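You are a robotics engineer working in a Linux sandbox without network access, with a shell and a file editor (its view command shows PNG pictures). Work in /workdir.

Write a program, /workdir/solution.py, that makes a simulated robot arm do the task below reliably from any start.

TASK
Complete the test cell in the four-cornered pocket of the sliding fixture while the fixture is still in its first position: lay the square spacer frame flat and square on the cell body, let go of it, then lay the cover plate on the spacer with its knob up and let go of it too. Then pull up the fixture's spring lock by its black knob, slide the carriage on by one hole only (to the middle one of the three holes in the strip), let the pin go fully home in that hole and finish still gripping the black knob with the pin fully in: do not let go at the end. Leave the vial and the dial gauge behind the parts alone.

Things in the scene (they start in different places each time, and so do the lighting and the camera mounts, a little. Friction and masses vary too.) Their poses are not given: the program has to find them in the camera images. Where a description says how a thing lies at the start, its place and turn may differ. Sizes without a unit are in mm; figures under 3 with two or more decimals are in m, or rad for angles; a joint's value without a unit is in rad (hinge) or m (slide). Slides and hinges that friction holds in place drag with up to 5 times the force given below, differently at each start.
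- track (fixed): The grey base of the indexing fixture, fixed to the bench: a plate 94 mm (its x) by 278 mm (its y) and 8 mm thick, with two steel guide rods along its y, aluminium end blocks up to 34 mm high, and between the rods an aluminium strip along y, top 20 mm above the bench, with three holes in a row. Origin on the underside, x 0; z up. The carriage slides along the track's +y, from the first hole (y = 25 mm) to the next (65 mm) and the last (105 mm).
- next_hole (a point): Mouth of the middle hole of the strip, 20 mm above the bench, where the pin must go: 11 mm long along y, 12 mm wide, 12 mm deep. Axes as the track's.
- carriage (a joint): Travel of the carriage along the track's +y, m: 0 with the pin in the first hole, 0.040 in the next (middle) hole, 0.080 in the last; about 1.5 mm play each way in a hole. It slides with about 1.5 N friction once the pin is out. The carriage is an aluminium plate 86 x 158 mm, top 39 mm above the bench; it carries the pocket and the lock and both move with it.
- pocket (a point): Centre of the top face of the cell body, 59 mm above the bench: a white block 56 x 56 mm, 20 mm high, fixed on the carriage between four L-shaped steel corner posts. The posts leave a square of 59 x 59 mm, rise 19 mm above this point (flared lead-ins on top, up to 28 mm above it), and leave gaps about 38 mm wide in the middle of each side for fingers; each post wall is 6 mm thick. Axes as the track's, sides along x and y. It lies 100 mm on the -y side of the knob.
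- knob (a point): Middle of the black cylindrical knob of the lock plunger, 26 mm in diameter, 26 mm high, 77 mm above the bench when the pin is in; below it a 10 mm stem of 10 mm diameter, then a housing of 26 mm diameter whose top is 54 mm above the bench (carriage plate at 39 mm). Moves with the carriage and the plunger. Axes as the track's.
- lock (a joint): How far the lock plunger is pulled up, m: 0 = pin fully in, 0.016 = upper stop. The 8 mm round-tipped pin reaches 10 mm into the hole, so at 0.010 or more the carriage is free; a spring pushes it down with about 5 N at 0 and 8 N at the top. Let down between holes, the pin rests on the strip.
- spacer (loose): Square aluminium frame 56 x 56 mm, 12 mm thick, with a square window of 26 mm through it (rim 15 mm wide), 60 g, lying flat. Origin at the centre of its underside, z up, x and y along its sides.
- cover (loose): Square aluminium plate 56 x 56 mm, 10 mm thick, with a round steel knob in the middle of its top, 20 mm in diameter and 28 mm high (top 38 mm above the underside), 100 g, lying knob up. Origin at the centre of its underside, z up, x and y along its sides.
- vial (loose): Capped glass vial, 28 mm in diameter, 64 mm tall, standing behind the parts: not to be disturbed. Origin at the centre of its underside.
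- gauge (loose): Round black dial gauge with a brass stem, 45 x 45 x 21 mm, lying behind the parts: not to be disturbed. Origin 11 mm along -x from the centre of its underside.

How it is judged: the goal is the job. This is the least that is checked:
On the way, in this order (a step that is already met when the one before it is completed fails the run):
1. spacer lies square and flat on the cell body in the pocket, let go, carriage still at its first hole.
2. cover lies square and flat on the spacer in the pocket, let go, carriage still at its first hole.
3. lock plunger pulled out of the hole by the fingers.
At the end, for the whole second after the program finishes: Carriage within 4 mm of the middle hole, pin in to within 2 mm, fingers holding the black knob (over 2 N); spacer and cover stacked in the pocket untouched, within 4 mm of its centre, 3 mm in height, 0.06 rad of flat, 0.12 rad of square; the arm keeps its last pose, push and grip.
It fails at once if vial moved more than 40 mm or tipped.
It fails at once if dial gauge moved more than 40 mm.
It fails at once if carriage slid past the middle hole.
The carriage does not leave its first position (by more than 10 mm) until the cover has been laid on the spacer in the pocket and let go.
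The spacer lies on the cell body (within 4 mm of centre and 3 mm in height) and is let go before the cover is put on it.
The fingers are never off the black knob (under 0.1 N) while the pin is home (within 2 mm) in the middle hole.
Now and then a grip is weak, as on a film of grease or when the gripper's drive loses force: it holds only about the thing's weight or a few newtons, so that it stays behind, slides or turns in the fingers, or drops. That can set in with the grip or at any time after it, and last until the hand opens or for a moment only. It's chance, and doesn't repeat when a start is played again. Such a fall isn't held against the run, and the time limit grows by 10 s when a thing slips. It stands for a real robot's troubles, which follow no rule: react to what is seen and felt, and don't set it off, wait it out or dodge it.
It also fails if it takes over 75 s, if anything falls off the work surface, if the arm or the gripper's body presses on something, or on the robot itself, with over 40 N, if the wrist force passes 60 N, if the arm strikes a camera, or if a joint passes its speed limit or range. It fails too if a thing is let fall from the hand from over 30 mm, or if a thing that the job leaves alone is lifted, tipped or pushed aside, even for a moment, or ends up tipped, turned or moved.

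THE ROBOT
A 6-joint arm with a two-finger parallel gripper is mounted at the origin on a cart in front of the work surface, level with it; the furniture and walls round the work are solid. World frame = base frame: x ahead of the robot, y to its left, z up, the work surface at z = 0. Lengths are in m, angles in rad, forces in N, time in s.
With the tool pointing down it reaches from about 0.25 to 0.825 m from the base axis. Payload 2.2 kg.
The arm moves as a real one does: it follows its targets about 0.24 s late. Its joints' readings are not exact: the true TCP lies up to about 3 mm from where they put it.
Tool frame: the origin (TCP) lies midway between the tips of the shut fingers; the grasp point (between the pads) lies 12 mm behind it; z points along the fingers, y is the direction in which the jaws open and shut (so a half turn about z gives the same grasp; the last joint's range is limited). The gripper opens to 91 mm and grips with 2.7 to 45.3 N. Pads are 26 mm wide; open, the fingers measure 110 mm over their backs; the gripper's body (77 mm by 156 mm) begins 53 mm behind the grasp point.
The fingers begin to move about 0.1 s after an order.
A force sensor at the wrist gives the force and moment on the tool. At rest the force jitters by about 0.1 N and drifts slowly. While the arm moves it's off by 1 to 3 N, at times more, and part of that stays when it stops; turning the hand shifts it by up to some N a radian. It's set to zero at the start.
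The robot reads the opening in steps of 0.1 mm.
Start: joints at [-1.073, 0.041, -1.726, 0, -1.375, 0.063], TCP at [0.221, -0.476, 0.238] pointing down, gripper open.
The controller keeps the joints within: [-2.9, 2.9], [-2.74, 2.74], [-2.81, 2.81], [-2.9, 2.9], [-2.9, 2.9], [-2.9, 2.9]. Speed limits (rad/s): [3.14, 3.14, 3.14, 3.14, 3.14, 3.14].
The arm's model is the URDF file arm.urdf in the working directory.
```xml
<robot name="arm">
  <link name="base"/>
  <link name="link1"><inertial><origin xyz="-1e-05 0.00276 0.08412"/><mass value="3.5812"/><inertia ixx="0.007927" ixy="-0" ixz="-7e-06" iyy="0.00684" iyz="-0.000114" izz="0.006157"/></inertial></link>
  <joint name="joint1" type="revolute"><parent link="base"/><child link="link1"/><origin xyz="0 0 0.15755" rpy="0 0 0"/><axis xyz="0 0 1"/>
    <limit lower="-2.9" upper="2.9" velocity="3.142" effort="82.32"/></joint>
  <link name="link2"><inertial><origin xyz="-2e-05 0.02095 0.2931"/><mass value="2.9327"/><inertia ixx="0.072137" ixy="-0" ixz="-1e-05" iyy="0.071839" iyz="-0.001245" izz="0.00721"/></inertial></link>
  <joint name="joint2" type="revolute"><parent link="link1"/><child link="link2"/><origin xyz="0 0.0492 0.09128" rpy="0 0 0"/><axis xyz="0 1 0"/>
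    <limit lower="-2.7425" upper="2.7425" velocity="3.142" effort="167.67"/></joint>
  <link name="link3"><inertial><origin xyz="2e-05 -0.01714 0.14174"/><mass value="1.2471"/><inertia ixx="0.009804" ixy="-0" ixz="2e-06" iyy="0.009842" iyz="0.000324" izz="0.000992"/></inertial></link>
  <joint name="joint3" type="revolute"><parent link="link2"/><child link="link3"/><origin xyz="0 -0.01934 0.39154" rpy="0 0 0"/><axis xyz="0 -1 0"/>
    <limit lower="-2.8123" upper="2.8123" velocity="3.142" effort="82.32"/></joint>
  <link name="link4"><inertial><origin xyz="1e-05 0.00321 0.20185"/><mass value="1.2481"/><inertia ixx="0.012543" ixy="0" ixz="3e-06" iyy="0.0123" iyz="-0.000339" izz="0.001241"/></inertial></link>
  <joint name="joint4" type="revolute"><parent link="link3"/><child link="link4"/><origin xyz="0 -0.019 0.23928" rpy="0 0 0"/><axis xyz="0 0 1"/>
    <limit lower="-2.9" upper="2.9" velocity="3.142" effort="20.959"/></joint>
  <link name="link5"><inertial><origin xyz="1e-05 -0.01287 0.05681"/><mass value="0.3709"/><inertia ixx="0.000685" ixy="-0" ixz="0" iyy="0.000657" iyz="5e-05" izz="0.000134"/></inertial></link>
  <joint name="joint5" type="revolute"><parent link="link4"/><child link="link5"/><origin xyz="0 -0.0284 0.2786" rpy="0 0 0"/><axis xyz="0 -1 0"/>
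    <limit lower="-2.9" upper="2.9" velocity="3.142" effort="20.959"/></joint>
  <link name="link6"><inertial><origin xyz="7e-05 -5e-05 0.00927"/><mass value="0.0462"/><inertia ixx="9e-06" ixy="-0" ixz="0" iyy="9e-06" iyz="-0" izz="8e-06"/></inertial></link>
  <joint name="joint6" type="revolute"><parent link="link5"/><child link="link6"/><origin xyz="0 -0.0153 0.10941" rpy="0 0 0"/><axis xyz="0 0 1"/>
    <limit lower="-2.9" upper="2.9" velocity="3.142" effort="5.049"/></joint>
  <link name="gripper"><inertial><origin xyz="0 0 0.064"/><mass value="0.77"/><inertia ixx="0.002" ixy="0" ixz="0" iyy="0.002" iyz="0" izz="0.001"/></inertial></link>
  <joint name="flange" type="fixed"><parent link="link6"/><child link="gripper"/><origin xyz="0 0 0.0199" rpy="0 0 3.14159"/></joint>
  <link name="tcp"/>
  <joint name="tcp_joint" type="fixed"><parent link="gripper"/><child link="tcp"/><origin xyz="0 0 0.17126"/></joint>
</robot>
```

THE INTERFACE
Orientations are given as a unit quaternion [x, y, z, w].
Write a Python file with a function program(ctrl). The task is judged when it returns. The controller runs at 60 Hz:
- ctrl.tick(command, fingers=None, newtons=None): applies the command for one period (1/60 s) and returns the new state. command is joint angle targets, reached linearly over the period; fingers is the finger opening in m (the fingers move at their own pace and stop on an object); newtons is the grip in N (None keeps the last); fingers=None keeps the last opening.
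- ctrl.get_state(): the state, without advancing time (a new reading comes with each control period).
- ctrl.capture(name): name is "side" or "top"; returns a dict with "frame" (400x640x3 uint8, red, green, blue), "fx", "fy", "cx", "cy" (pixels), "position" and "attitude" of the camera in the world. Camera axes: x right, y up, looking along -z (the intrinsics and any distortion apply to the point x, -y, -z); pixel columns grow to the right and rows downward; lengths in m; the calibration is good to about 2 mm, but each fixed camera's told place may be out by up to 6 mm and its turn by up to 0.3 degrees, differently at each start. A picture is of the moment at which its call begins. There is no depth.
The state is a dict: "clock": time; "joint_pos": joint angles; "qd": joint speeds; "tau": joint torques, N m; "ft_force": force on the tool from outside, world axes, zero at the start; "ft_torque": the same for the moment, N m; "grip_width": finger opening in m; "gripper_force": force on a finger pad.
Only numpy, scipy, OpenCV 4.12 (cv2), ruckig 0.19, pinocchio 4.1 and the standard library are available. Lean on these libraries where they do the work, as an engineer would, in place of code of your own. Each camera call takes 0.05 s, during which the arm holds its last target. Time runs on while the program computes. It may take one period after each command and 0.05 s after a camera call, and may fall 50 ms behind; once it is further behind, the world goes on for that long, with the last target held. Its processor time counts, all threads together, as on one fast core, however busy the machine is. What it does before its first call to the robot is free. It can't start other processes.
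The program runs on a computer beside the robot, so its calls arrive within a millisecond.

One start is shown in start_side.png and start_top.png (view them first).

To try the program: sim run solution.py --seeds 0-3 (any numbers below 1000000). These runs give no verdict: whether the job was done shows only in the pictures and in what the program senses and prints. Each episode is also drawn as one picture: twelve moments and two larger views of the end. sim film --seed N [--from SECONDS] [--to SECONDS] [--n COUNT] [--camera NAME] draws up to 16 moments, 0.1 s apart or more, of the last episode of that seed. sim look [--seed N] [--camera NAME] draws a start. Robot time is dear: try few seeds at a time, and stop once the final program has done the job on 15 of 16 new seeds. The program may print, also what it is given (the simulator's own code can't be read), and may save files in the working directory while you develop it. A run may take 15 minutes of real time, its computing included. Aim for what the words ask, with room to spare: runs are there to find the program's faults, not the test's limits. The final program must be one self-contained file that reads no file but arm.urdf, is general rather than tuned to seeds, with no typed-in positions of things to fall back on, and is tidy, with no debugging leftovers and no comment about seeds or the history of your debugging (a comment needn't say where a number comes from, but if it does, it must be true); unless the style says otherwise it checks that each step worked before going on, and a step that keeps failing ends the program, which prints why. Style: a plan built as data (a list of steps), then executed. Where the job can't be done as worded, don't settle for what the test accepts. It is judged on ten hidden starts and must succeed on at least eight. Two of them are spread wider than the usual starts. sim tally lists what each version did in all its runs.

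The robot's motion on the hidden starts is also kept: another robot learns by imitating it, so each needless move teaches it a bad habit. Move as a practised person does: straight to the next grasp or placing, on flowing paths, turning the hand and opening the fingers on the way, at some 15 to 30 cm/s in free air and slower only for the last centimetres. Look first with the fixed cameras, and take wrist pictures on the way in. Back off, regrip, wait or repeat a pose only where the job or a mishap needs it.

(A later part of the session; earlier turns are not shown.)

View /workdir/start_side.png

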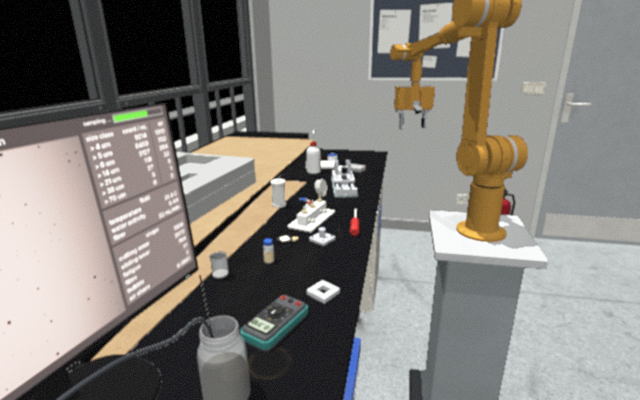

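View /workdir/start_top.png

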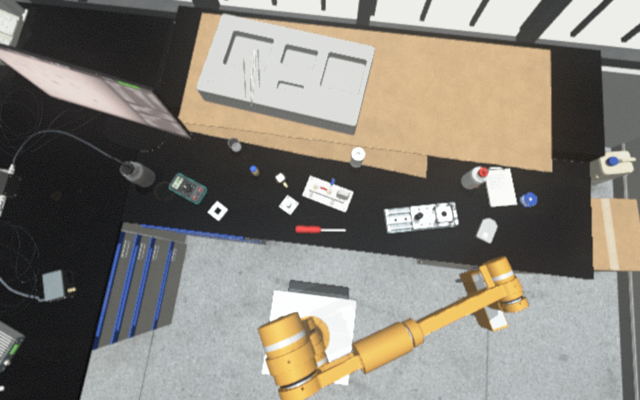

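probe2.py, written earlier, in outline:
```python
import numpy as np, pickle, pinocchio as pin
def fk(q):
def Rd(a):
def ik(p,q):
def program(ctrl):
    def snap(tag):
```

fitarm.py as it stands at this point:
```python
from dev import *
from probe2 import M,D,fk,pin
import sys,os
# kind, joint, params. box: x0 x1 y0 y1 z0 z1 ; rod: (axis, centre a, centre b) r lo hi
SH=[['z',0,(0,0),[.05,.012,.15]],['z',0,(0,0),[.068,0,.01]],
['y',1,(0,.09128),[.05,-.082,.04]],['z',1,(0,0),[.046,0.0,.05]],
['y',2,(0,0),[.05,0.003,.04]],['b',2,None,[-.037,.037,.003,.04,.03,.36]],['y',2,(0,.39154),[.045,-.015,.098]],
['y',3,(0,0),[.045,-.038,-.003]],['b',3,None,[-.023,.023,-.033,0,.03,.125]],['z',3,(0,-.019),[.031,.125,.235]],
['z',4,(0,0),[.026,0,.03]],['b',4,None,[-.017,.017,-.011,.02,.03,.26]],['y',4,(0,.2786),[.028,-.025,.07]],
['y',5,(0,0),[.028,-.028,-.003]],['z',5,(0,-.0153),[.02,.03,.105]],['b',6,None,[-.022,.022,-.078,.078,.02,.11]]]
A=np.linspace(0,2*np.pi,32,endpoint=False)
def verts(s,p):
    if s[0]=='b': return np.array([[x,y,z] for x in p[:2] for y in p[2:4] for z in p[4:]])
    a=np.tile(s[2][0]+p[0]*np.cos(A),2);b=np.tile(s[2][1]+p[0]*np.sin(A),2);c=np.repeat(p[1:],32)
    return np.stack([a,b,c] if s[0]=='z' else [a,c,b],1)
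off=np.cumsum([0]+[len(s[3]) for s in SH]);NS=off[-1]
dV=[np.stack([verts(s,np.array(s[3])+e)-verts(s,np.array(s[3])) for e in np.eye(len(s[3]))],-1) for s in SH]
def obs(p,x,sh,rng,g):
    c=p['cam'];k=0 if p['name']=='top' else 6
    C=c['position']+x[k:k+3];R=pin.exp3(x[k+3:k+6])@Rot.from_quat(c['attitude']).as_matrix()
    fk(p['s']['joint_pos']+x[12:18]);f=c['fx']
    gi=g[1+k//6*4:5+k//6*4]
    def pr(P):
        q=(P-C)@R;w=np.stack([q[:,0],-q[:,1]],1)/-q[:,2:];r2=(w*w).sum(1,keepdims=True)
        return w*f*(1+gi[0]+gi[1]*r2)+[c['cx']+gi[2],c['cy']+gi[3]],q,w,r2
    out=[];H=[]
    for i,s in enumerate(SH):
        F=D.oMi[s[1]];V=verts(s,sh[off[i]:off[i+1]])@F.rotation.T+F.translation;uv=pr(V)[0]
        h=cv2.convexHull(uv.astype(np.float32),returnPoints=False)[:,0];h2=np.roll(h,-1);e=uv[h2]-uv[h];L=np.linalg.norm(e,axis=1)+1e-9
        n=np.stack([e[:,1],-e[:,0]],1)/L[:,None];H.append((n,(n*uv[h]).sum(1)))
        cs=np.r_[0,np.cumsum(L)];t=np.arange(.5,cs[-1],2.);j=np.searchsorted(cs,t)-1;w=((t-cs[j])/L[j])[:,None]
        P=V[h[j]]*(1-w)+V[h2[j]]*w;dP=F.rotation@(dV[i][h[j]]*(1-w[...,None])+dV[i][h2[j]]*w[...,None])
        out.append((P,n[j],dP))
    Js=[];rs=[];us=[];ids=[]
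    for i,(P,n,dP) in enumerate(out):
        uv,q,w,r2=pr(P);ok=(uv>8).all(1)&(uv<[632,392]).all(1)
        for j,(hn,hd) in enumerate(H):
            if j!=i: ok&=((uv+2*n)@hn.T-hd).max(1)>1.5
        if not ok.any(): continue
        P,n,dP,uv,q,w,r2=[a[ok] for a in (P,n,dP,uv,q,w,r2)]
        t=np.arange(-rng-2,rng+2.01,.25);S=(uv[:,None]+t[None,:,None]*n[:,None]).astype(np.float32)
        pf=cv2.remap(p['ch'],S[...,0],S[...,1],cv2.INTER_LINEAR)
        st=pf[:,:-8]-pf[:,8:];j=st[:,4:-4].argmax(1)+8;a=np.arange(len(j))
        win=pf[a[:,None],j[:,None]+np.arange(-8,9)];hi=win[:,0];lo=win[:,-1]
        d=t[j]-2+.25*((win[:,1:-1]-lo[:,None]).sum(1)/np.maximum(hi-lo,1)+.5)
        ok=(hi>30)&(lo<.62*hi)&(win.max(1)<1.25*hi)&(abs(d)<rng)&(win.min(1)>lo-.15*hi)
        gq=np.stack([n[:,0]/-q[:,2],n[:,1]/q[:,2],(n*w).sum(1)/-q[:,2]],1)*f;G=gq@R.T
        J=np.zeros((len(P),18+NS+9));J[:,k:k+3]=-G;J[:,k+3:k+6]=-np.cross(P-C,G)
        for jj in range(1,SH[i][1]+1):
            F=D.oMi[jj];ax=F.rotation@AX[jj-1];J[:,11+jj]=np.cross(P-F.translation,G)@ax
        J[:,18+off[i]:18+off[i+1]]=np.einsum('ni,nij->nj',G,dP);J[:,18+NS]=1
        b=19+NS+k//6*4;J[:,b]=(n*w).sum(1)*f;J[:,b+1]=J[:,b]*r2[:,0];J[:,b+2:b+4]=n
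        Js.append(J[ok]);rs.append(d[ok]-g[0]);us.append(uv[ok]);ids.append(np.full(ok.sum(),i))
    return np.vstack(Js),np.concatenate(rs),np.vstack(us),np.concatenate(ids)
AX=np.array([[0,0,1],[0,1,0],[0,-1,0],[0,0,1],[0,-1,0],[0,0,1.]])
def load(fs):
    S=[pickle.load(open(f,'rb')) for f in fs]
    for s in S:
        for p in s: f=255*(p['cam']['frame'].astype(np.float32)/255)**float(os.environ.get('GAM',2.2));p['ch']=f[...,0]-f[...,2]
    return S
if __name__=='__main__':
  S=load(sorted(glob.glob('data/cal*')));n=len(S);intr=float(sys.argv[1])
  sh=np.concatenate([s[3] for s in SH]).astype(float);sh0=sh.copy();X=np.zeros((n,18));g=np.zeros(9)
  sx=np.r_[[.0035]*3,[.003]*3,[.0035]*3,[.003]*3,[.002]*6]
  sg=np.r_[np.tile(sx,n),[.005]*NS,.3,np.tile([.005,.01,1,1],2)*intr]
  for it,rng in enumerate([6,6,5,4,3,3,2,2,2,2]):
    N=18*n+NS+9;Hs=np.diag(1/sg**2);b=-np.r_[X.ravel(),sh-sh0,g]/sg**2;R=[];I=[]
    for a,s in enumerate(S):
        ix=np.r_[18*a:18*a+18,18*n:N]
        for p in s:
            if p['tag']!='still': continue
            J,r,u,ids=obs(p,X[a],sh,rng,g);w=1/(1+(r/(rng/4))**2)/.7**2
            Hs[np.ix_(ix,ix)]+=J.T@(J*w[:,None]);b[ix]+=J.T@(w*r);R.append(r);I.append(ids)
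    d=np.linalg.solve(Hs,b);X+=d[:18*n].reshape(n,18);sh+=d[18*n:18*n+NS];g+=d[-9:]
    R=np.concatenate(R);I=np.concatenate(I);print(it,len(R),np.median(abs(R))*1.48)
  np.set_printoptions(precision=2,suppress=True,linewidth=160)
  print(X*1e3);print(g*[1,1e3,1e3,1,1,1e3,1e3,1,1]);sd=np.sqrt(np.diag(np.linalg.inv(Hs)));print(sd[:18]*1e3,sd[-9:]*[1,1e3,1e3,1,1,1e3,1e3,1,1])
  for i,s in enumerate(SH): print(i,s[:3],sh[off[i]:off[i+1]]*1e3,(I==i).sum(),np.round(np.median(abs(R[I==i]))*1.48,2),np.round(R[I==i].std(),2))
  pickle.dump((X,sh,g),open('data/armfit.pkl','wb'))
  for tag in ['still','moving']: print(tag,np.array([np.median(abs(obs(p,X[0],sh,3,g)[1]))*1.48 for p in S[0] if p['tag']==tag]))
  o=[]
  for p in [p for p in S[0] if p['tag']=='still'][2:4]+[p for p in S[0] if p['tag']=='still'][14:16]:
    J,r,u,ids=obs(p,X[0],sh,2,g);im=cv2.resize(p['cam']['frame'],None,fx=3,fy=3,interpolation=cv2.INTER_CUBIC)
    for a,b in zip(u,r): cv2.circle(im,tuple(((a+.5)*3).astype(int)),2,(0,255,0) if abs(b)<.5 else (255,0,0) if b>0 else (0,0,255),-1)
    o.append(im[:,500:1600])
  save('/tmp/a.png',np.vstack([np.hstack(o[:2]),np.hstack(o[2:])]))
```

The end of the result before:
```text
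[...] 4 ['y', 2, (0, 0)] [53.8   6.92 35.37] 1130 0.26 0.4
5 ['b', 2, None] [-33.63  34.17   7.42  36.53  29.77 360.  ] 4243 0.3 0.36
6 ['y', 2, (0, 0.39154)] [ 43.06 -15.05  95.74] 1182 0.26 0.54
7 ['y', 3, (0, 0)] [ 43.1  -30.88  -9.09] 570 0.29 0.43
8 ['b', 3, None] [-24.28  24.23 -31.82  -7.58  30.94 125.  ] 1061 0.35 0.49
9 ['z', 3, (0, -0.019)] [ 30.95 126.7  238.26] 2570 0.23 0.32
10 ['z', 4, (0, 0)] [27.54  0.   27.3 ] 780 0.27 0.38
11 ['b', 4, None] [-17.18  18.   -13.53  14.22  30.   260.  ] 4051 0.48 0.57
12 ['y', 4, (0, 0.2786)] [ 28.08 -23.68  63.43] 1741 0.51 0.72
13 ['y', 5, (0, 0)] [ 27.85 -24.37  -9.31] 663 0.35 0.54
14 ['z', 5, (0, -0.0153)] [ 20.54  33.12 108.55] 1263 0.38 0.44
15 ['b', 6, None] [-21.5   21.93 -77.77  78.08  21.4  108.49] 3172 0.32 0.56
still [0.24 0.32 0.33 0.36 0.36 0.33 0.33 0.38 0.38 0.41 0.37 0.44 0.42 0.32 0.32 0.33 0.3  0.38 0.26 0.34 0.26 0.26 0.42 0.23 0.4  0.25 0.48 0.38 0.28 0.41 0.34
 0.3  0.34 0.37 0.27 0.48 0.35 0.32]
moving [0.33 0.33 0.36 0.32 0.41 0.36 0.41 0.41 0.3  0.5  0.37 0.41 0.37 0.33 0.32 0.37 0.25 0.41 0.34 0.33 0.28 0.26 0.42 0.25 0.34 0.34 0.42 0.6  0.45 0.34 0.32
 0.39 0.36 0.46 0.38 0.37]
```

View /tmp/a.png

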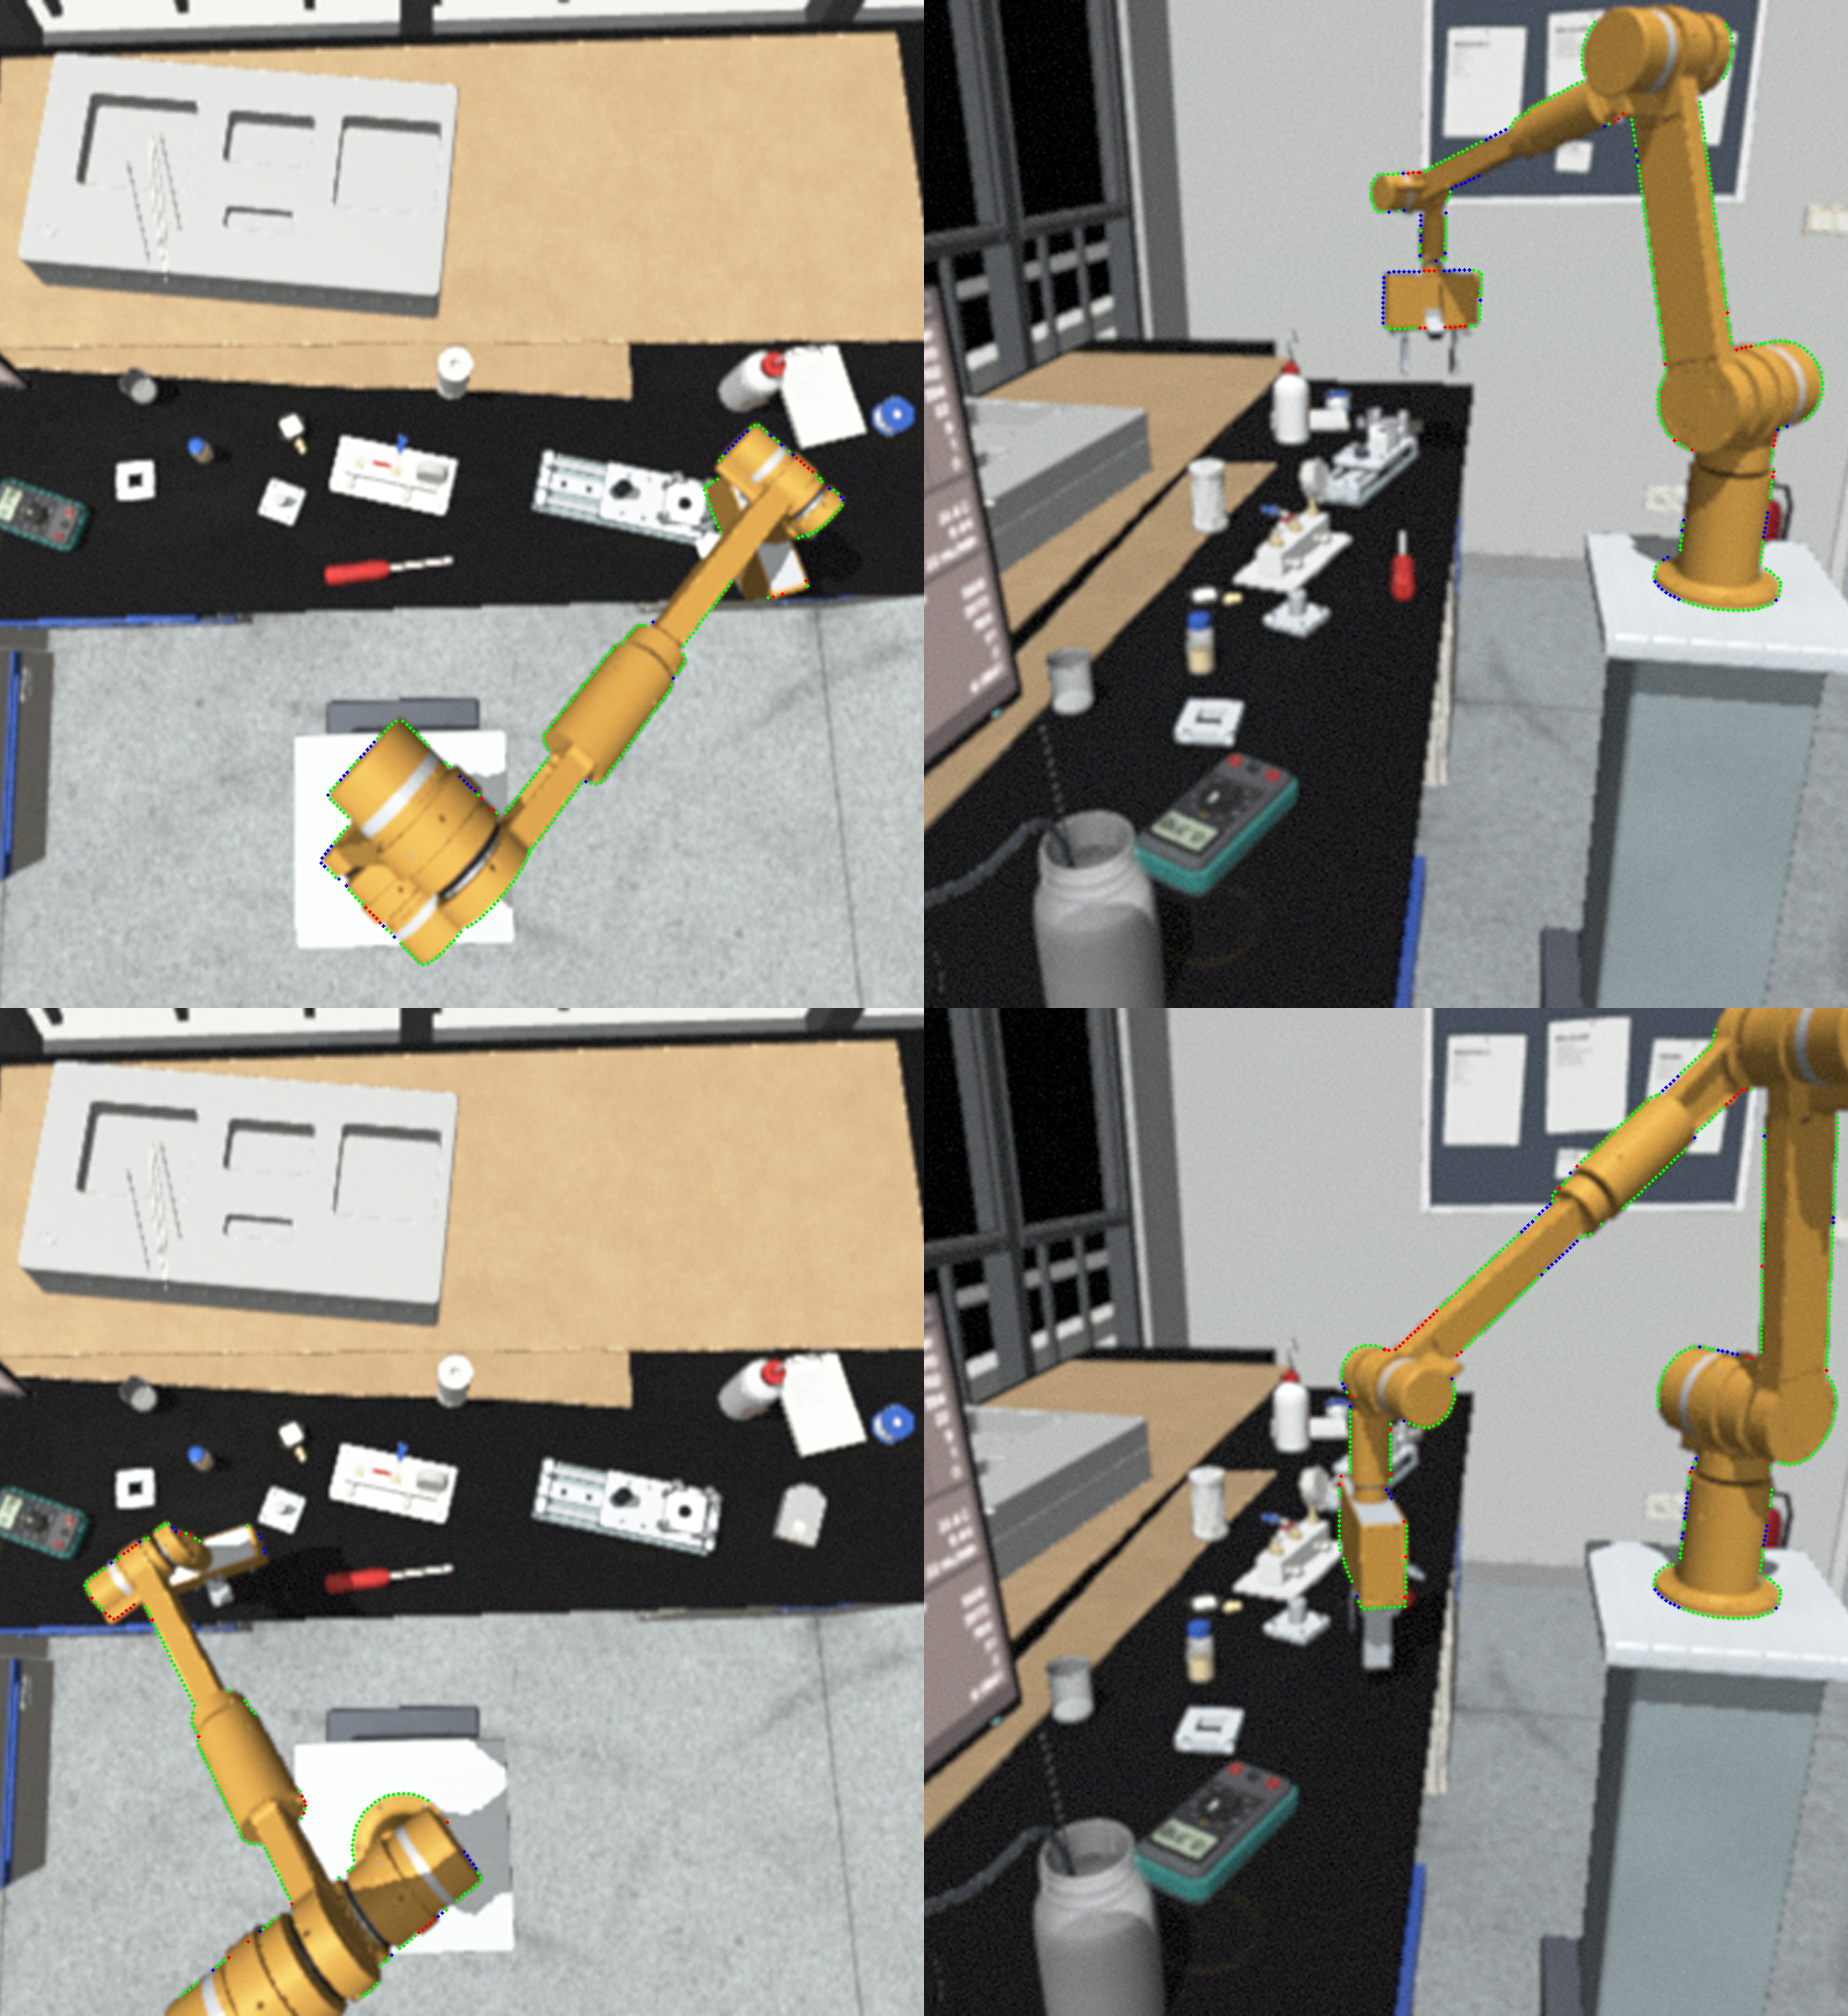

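```bash
cd /workdir; python3 - <<'E'
s=open('fitarm.py').read()
s=s.replace("['b',4,None,[-.017,.017,-.011,.02,.03,.26]],['y',4,(0,.2786),[.028,-.025,.07]],","['t',4,(.03,.26),[.0175,-.0135,.014,.0175,-.0135,.014]],['y',4,(0,.2786),[.028,0.02,.063]],['y',4,(0,.2786),[.028,-.024,.02]],['c',4,None,[.007,0.014,.063,0,.244]],")
s=s.replace("['b',2,None,[-.037,.037,.003,.04,.03,.36]]","['t',2,(.03,.36),[.034,.007,.036,.034,.007,.036]]").replace("['b',3,None,[-.023,.023,-.033,0,.03,.125]]","['t',3,(.03,.125),[.024,-.032,-.008,.024,-.032,-.008]]")
s=s.replace("['b',6,None,[-.022,.022,-.078,.078,.02,.11]]","['g',6,None,[.022,.078,.02,.11]]")
s=s.replace("def verts(s,p):\n","""def verts(s,p):
    if s[0]=='t': return np.array([[x*p[k],y,z] for k,z in zip((0,3),s[2]) for x in (-1,1) for y in p[k+1:k+3]])
    if s[0]=='g': return np.array([[x*p[0],y*p[1],z] for x in (-1,1) for y in (-1,1) for z in p[2:]])
    if s[0]=='c': return verts(['y',4,p[3:]],p[:3])
""")
s=s.replace("        if not ok.any()","        if SH[i][0]=='g': ok&=((P-D.oMi[6].translation)@D.oMi[6].rotation)[:,2]>.027\n        if not ok.any()")
s=s.replace("o.append(im[:,500:1600])","o.append(im[:700,500:1600] if p['name']=='side' else im[400:1100,200:1300] if len(o) else im[400:1100,600:1700])").replace("(lo<.62*hi)","(lo<.4*hi)")
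open('fitarm.py','w').write(s)
E
python3 fitarm.py 0.0001 | tail -n +10
```

View /tmp/a.png

```text
9 27068 0.25210514307022097
[[-3.25  0.43 -3.77 -1.8   0.67  0.73 -1.71 -1.37  3.44 -3.42  3.04 -2.74  0.52  1.66  2.9   2.73  2.02 -0.53]
 [ 1.6  -2.56  1.32 -3.72 -1.77 -0.72 -0.89  0.08  1.53  1.7  -2.42  0.98  0.03  1.27  2.7   2.28  0.61 -0.88]]
[-0.17  0.   -0.    0.    0.    0.   -0.    0.   -0.  ]
[0.27 0.41 0.24 0.26 0.28 1.3  1.56 0.44 0.32 0.23 0.24 1.29 1.29 0.25 0.32 0.68 0.68 1.32] [0.03 0.   0.   0.   0.   0.   0.   0.   0.  ]
0 ['z', 0, (0, 0)] [ 47.82  12.   157.13] 909 0.37 0.53
1 ['z', 0, (0, 0)] [74.72 -0.78  9.37] 2253 0.23 0.47
2 ['y', 1, (0, 0.09128)] [ 53.09 -81.02  42.25] 2100 0.3 0.67
3 ['z', 1, (0, 0)] [42.84  0.   51.22] 218 0.32 0.66
4 ['y', 2, (0, 0)] [53.73  6.79 35.41] 1112 0.23 0.37
5 ['t', 2, (0.03, 0.36)] [35.47  7.32 36.4  32.69  7.57 36.33] 4220 0.19 0.28
6 ['y', 2, (0, 0.39154)] [ 43.09 -15.08  95.73] 1174 0.24 0.56
7 ['y', 3, (0, 0)] [ 43.21 -30.88  -9.13] 562 0.27 0.41
8 ['t', 3, (0.03, 0.125)] [ 27.98 -31.29  -7.95  21.8  -32.1   -7.35] 1064 0.26 0.37
9 ['z', 3, (0, -0.019)] [ 31.01 126.63 238.13] 2559 0.25 0.32
10 ['z', 4, (0, 0)] [27.61  0.   27.23] 811 0.28 0.36
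11 ['t', 4, (0.03, 0.26)] [ 15.18 -13.58  14.35  20.63 -13.71  14.26] 3968 0.26 0.42
12 ['y', 4, (0, 0.2786)] [27.51 19.62 63.89] 1099 0.27 0.39
13 ['y', 4, (0, 0.2786)] [ 31.17 -18.41  13.15] 555 0.41 0.6
14 ['c', 4, None] [  5.76  14.    64.35  -0.13 240.35] 329 0.28 0.32
15 ['y', 5, (0, 0)] [ 27.78 -24.51  -7.23] 602 0.3 0.47
16 ['z', 5, (0, -0.0153)] [ 20.55  32.04 108.06] 1201 0.36 0.44
17 ['g', 6, None] [ 21.75  77.73  20.   107.76] 2332 0.25 0.4
still [0.23 0.25 0.32 0.25 0.33 0.23 0.33 0.27 0.38 0.3  0.36 0.25 0.3  0.2  0.31 0.21 0.29 0.27 0.28 0.25 0.22 0.21 0.33 0.22 0.31 0.2  0.41 0.26 0.21 0.29 0.2
 0.28 0.32 0.29 0.23 0.28 0.32 0.22]
moving [0.28 0.26 0.34 0.23 0.39 0.26 0.37 0.38 0.31 0.28 0.37 0.24 0.29 0.21 0.25 0.25 0.2  0.31 0.29 0.29 0.19 0.24 0.2  0.2  0.3  0.25 0.45 0.4  0.34 0.28 0.25
 0.33 0.35 0.4  0.38 0.28]
```

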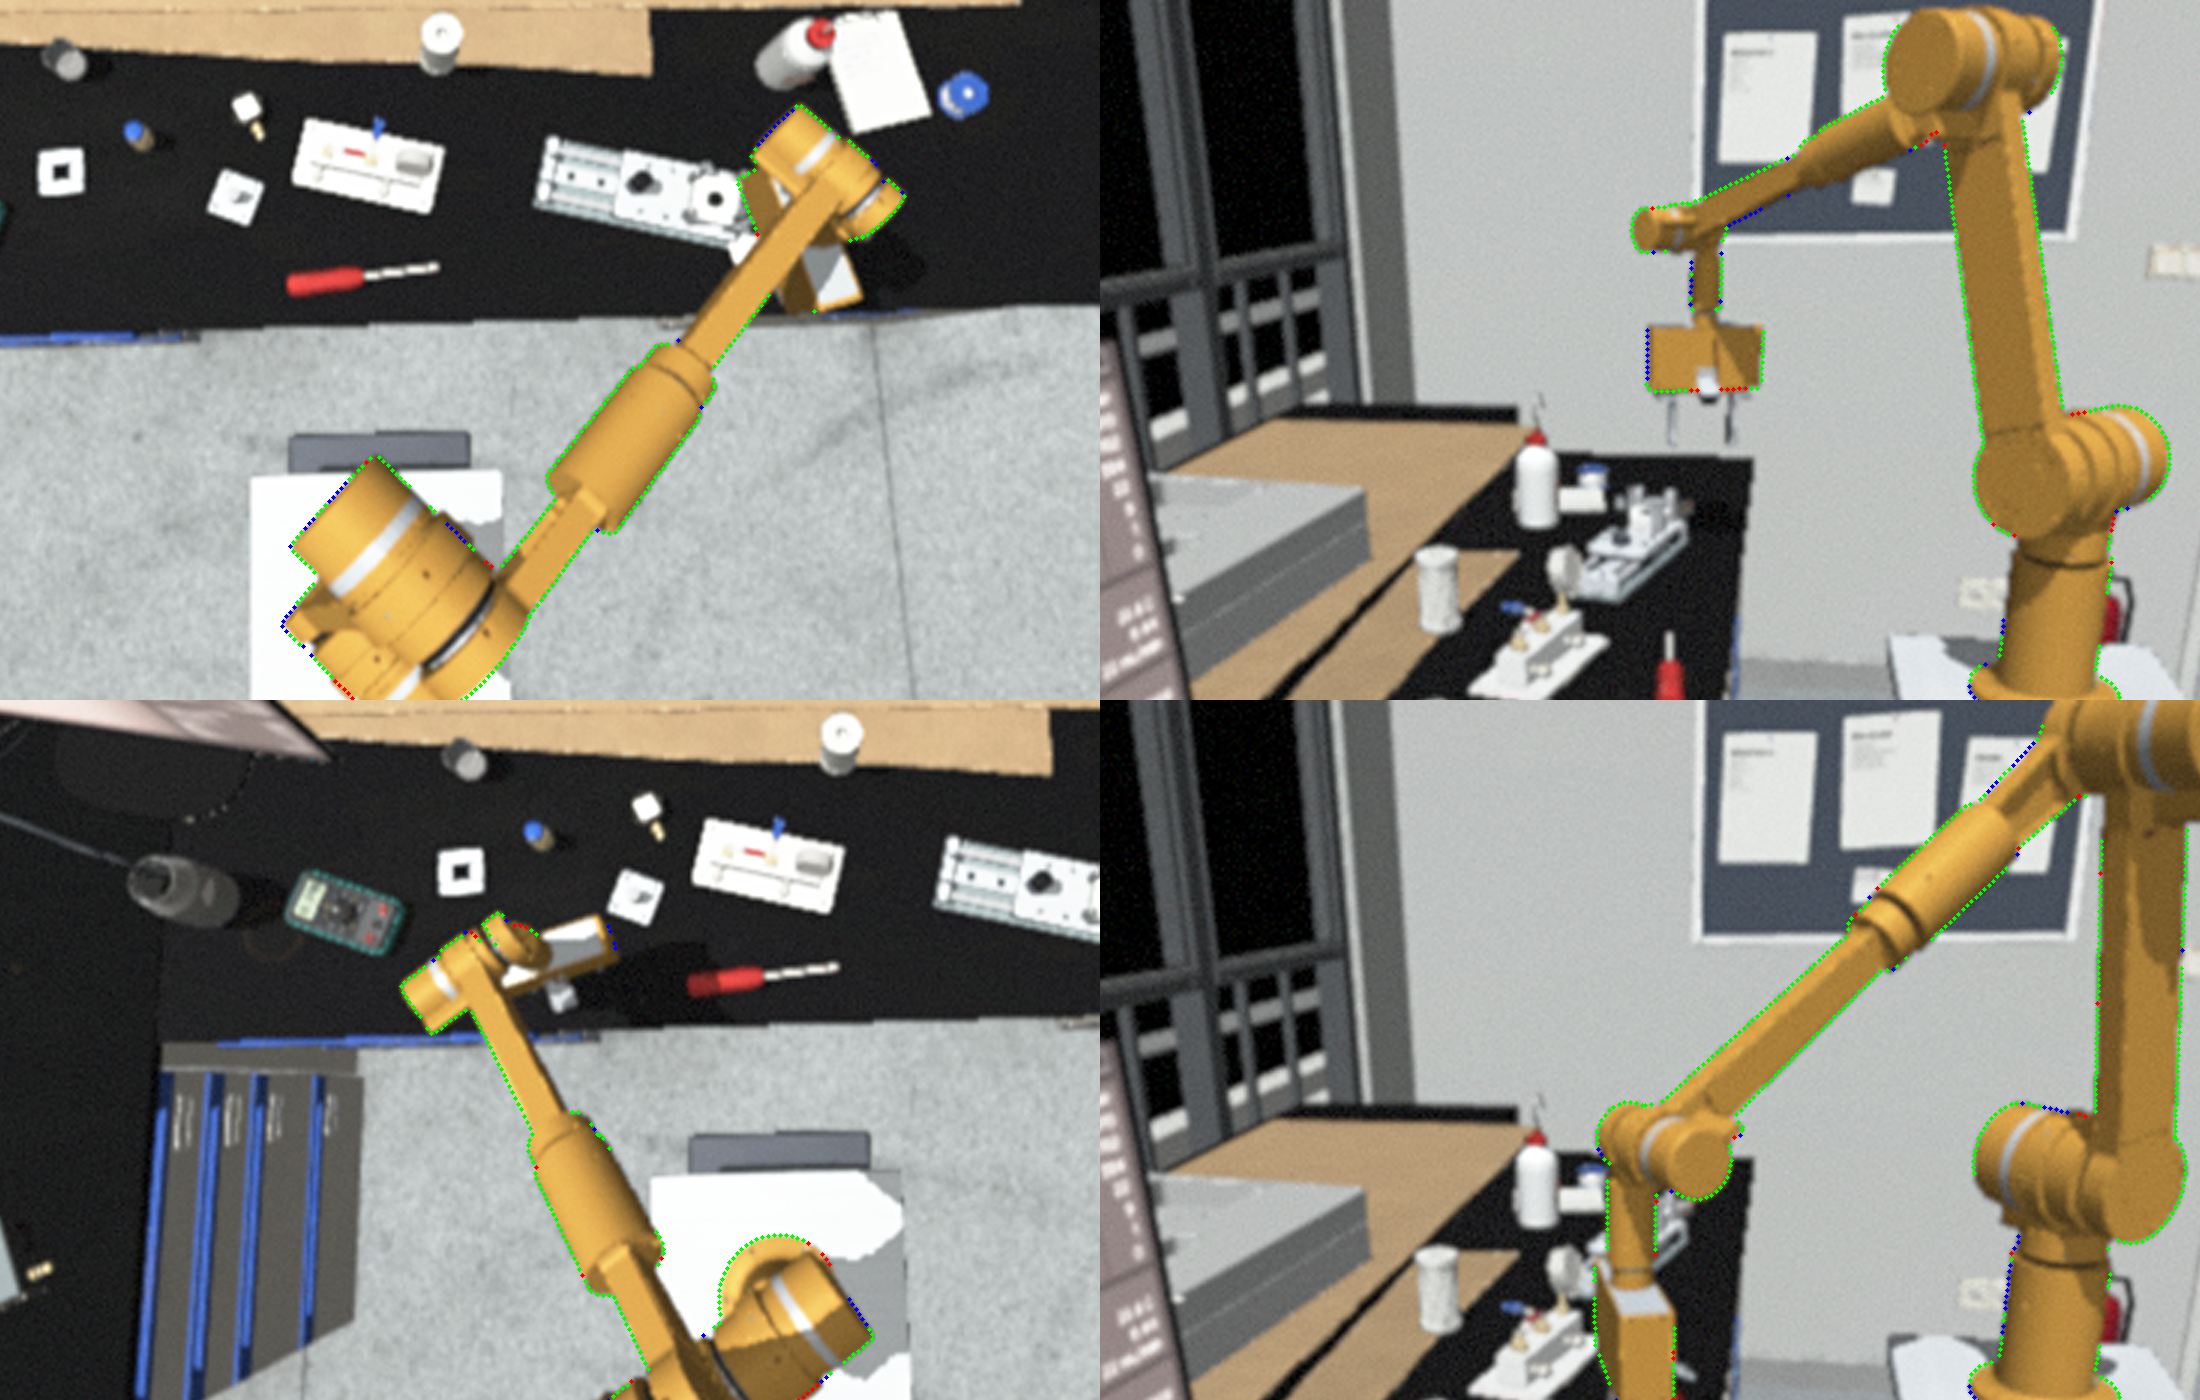

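```bash
cd /workdir; cat > xval.py <<'E'
from fitarm import *
from probe2 import ik
X,sh,g=pickle.load(open('data/armfit.pkl','rb'));S=load(sorted(glob.glob('data/cal*')))
sx=np.r_[[.0035]*3,[.003]*3,[.0035]*3,[.003]*3,[.002]*6]
np.set_printoptions(precision=1,suppress=True,linewidth=160)
def cam(c,x): return dict(c,position=c['position']+x[:3],attitude=Rot.from_matrix(pin.exp3(x[3:6])@Rot.from_quat(c['attitude']).as_matrix()).as_quat())
def back(c,uv,z):
    d=Rot.from_quat(c['attitude']).as_matrix()@[(uv[0]-c['cx'])/c['fx'],-(uv[1]-c['cy'])/c['fy'],-1];return c['position']+d*(z-c['position'][2])/d[2]
def cmd(c,x,uv,z,q0):
    P=back(cam(c,x),uv,z);q=q0
    for _ in range(3): q=ik(np.r_[P,0,0,0],q)
    return fk(q-x[12:]).translation
for a,s in enumerate(S):
  st=[p for p in s if p['tag']=='still']
  for sel in [[],[0,1],[0,1,12,13],[0,1,14,15],[0,1,14,15,4,5],[0,14,4]]:
    x=np.zeros(18)
    for rng in [7,4,2,2]:
        H=np.diag(1/sx**2);b=-x/sx**2
        for i in sel:
            J,r,_,_=obs(st[i],x,sh,rng,g);J=J[:,:18];w=1/(1+(r/(rng/4))**2)/.7**2;H+=J.T@(J*w[:,None]);b+=J.T@(w*r)
        x+=np.linalg.solve(H,b)
    c=st[0]['cam'];o=[]
    for P,k in [([.45,.3,.01],14),([.47,-.4,.06],4)]:
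        uv=proj(c,np.array(P));q=st[k]['s']['joint_pos'];o.append((cmd(c,x,uv,P[2],q)-cmd(c,X[a],uv,P[2],q))*1e3)
    print(sel,*o)
o=[]
for f in sorted(glob.glob('data/g*')):
    d=pickle.load(open(f,'rb'));o.append(rect(d['top'][0],avg(d['top']),.04,.39,.62,-.53,-.1,.0005))
save('/tmp/a.png',np.vstack([np.hstack(o[:2]),np.hstack(o[2:])]))
E
python3 xval.py
```

View /tmp/a.png

```text
[] [6.  4.8 0.2] [6.5 0.6 0.2]
[0, 1] [ 1.1  2.4 -0.4] [ 0.7  0.5 -0.4]
[0, 1, 12, 13] [ 0.1  0.1 -0.2] [ 0.1 -0.1 -0.3]
[0, 1, 14, 15] [ 0.1  0.3 -0.5] [-0.   0.1 -0.5]
[0, 1, 14, 15, 4, 5] [-0.1  0.2 -0.3] [ 0.2  0.  -0.3]
[0, 14, 4] [-0.1  0.3 -0.2] [ 0.3  0.  -0.2]
[] [-3.4  8.9  0.4] [-2.6  8.2  0.4]
[0, 1] [0.6 1.8 0.2] [0.9 0.5 0.2]
[0, 1, 12, 13] [-0.1  0.1  0.1] [0.2 0.  0.1]
[0, 1, 14, 15] [-0.2  0.3 -0.1] [ 0.2  0.2 -0.1]
[0, 1, 14, 15, 4, 5] [-0.1  0.5 -0. ] [ 0.2  0.4 -0. ]
[0, 14, 4] [-0.2  0.5 -0. ] [0.2 0.4 0. ]
```

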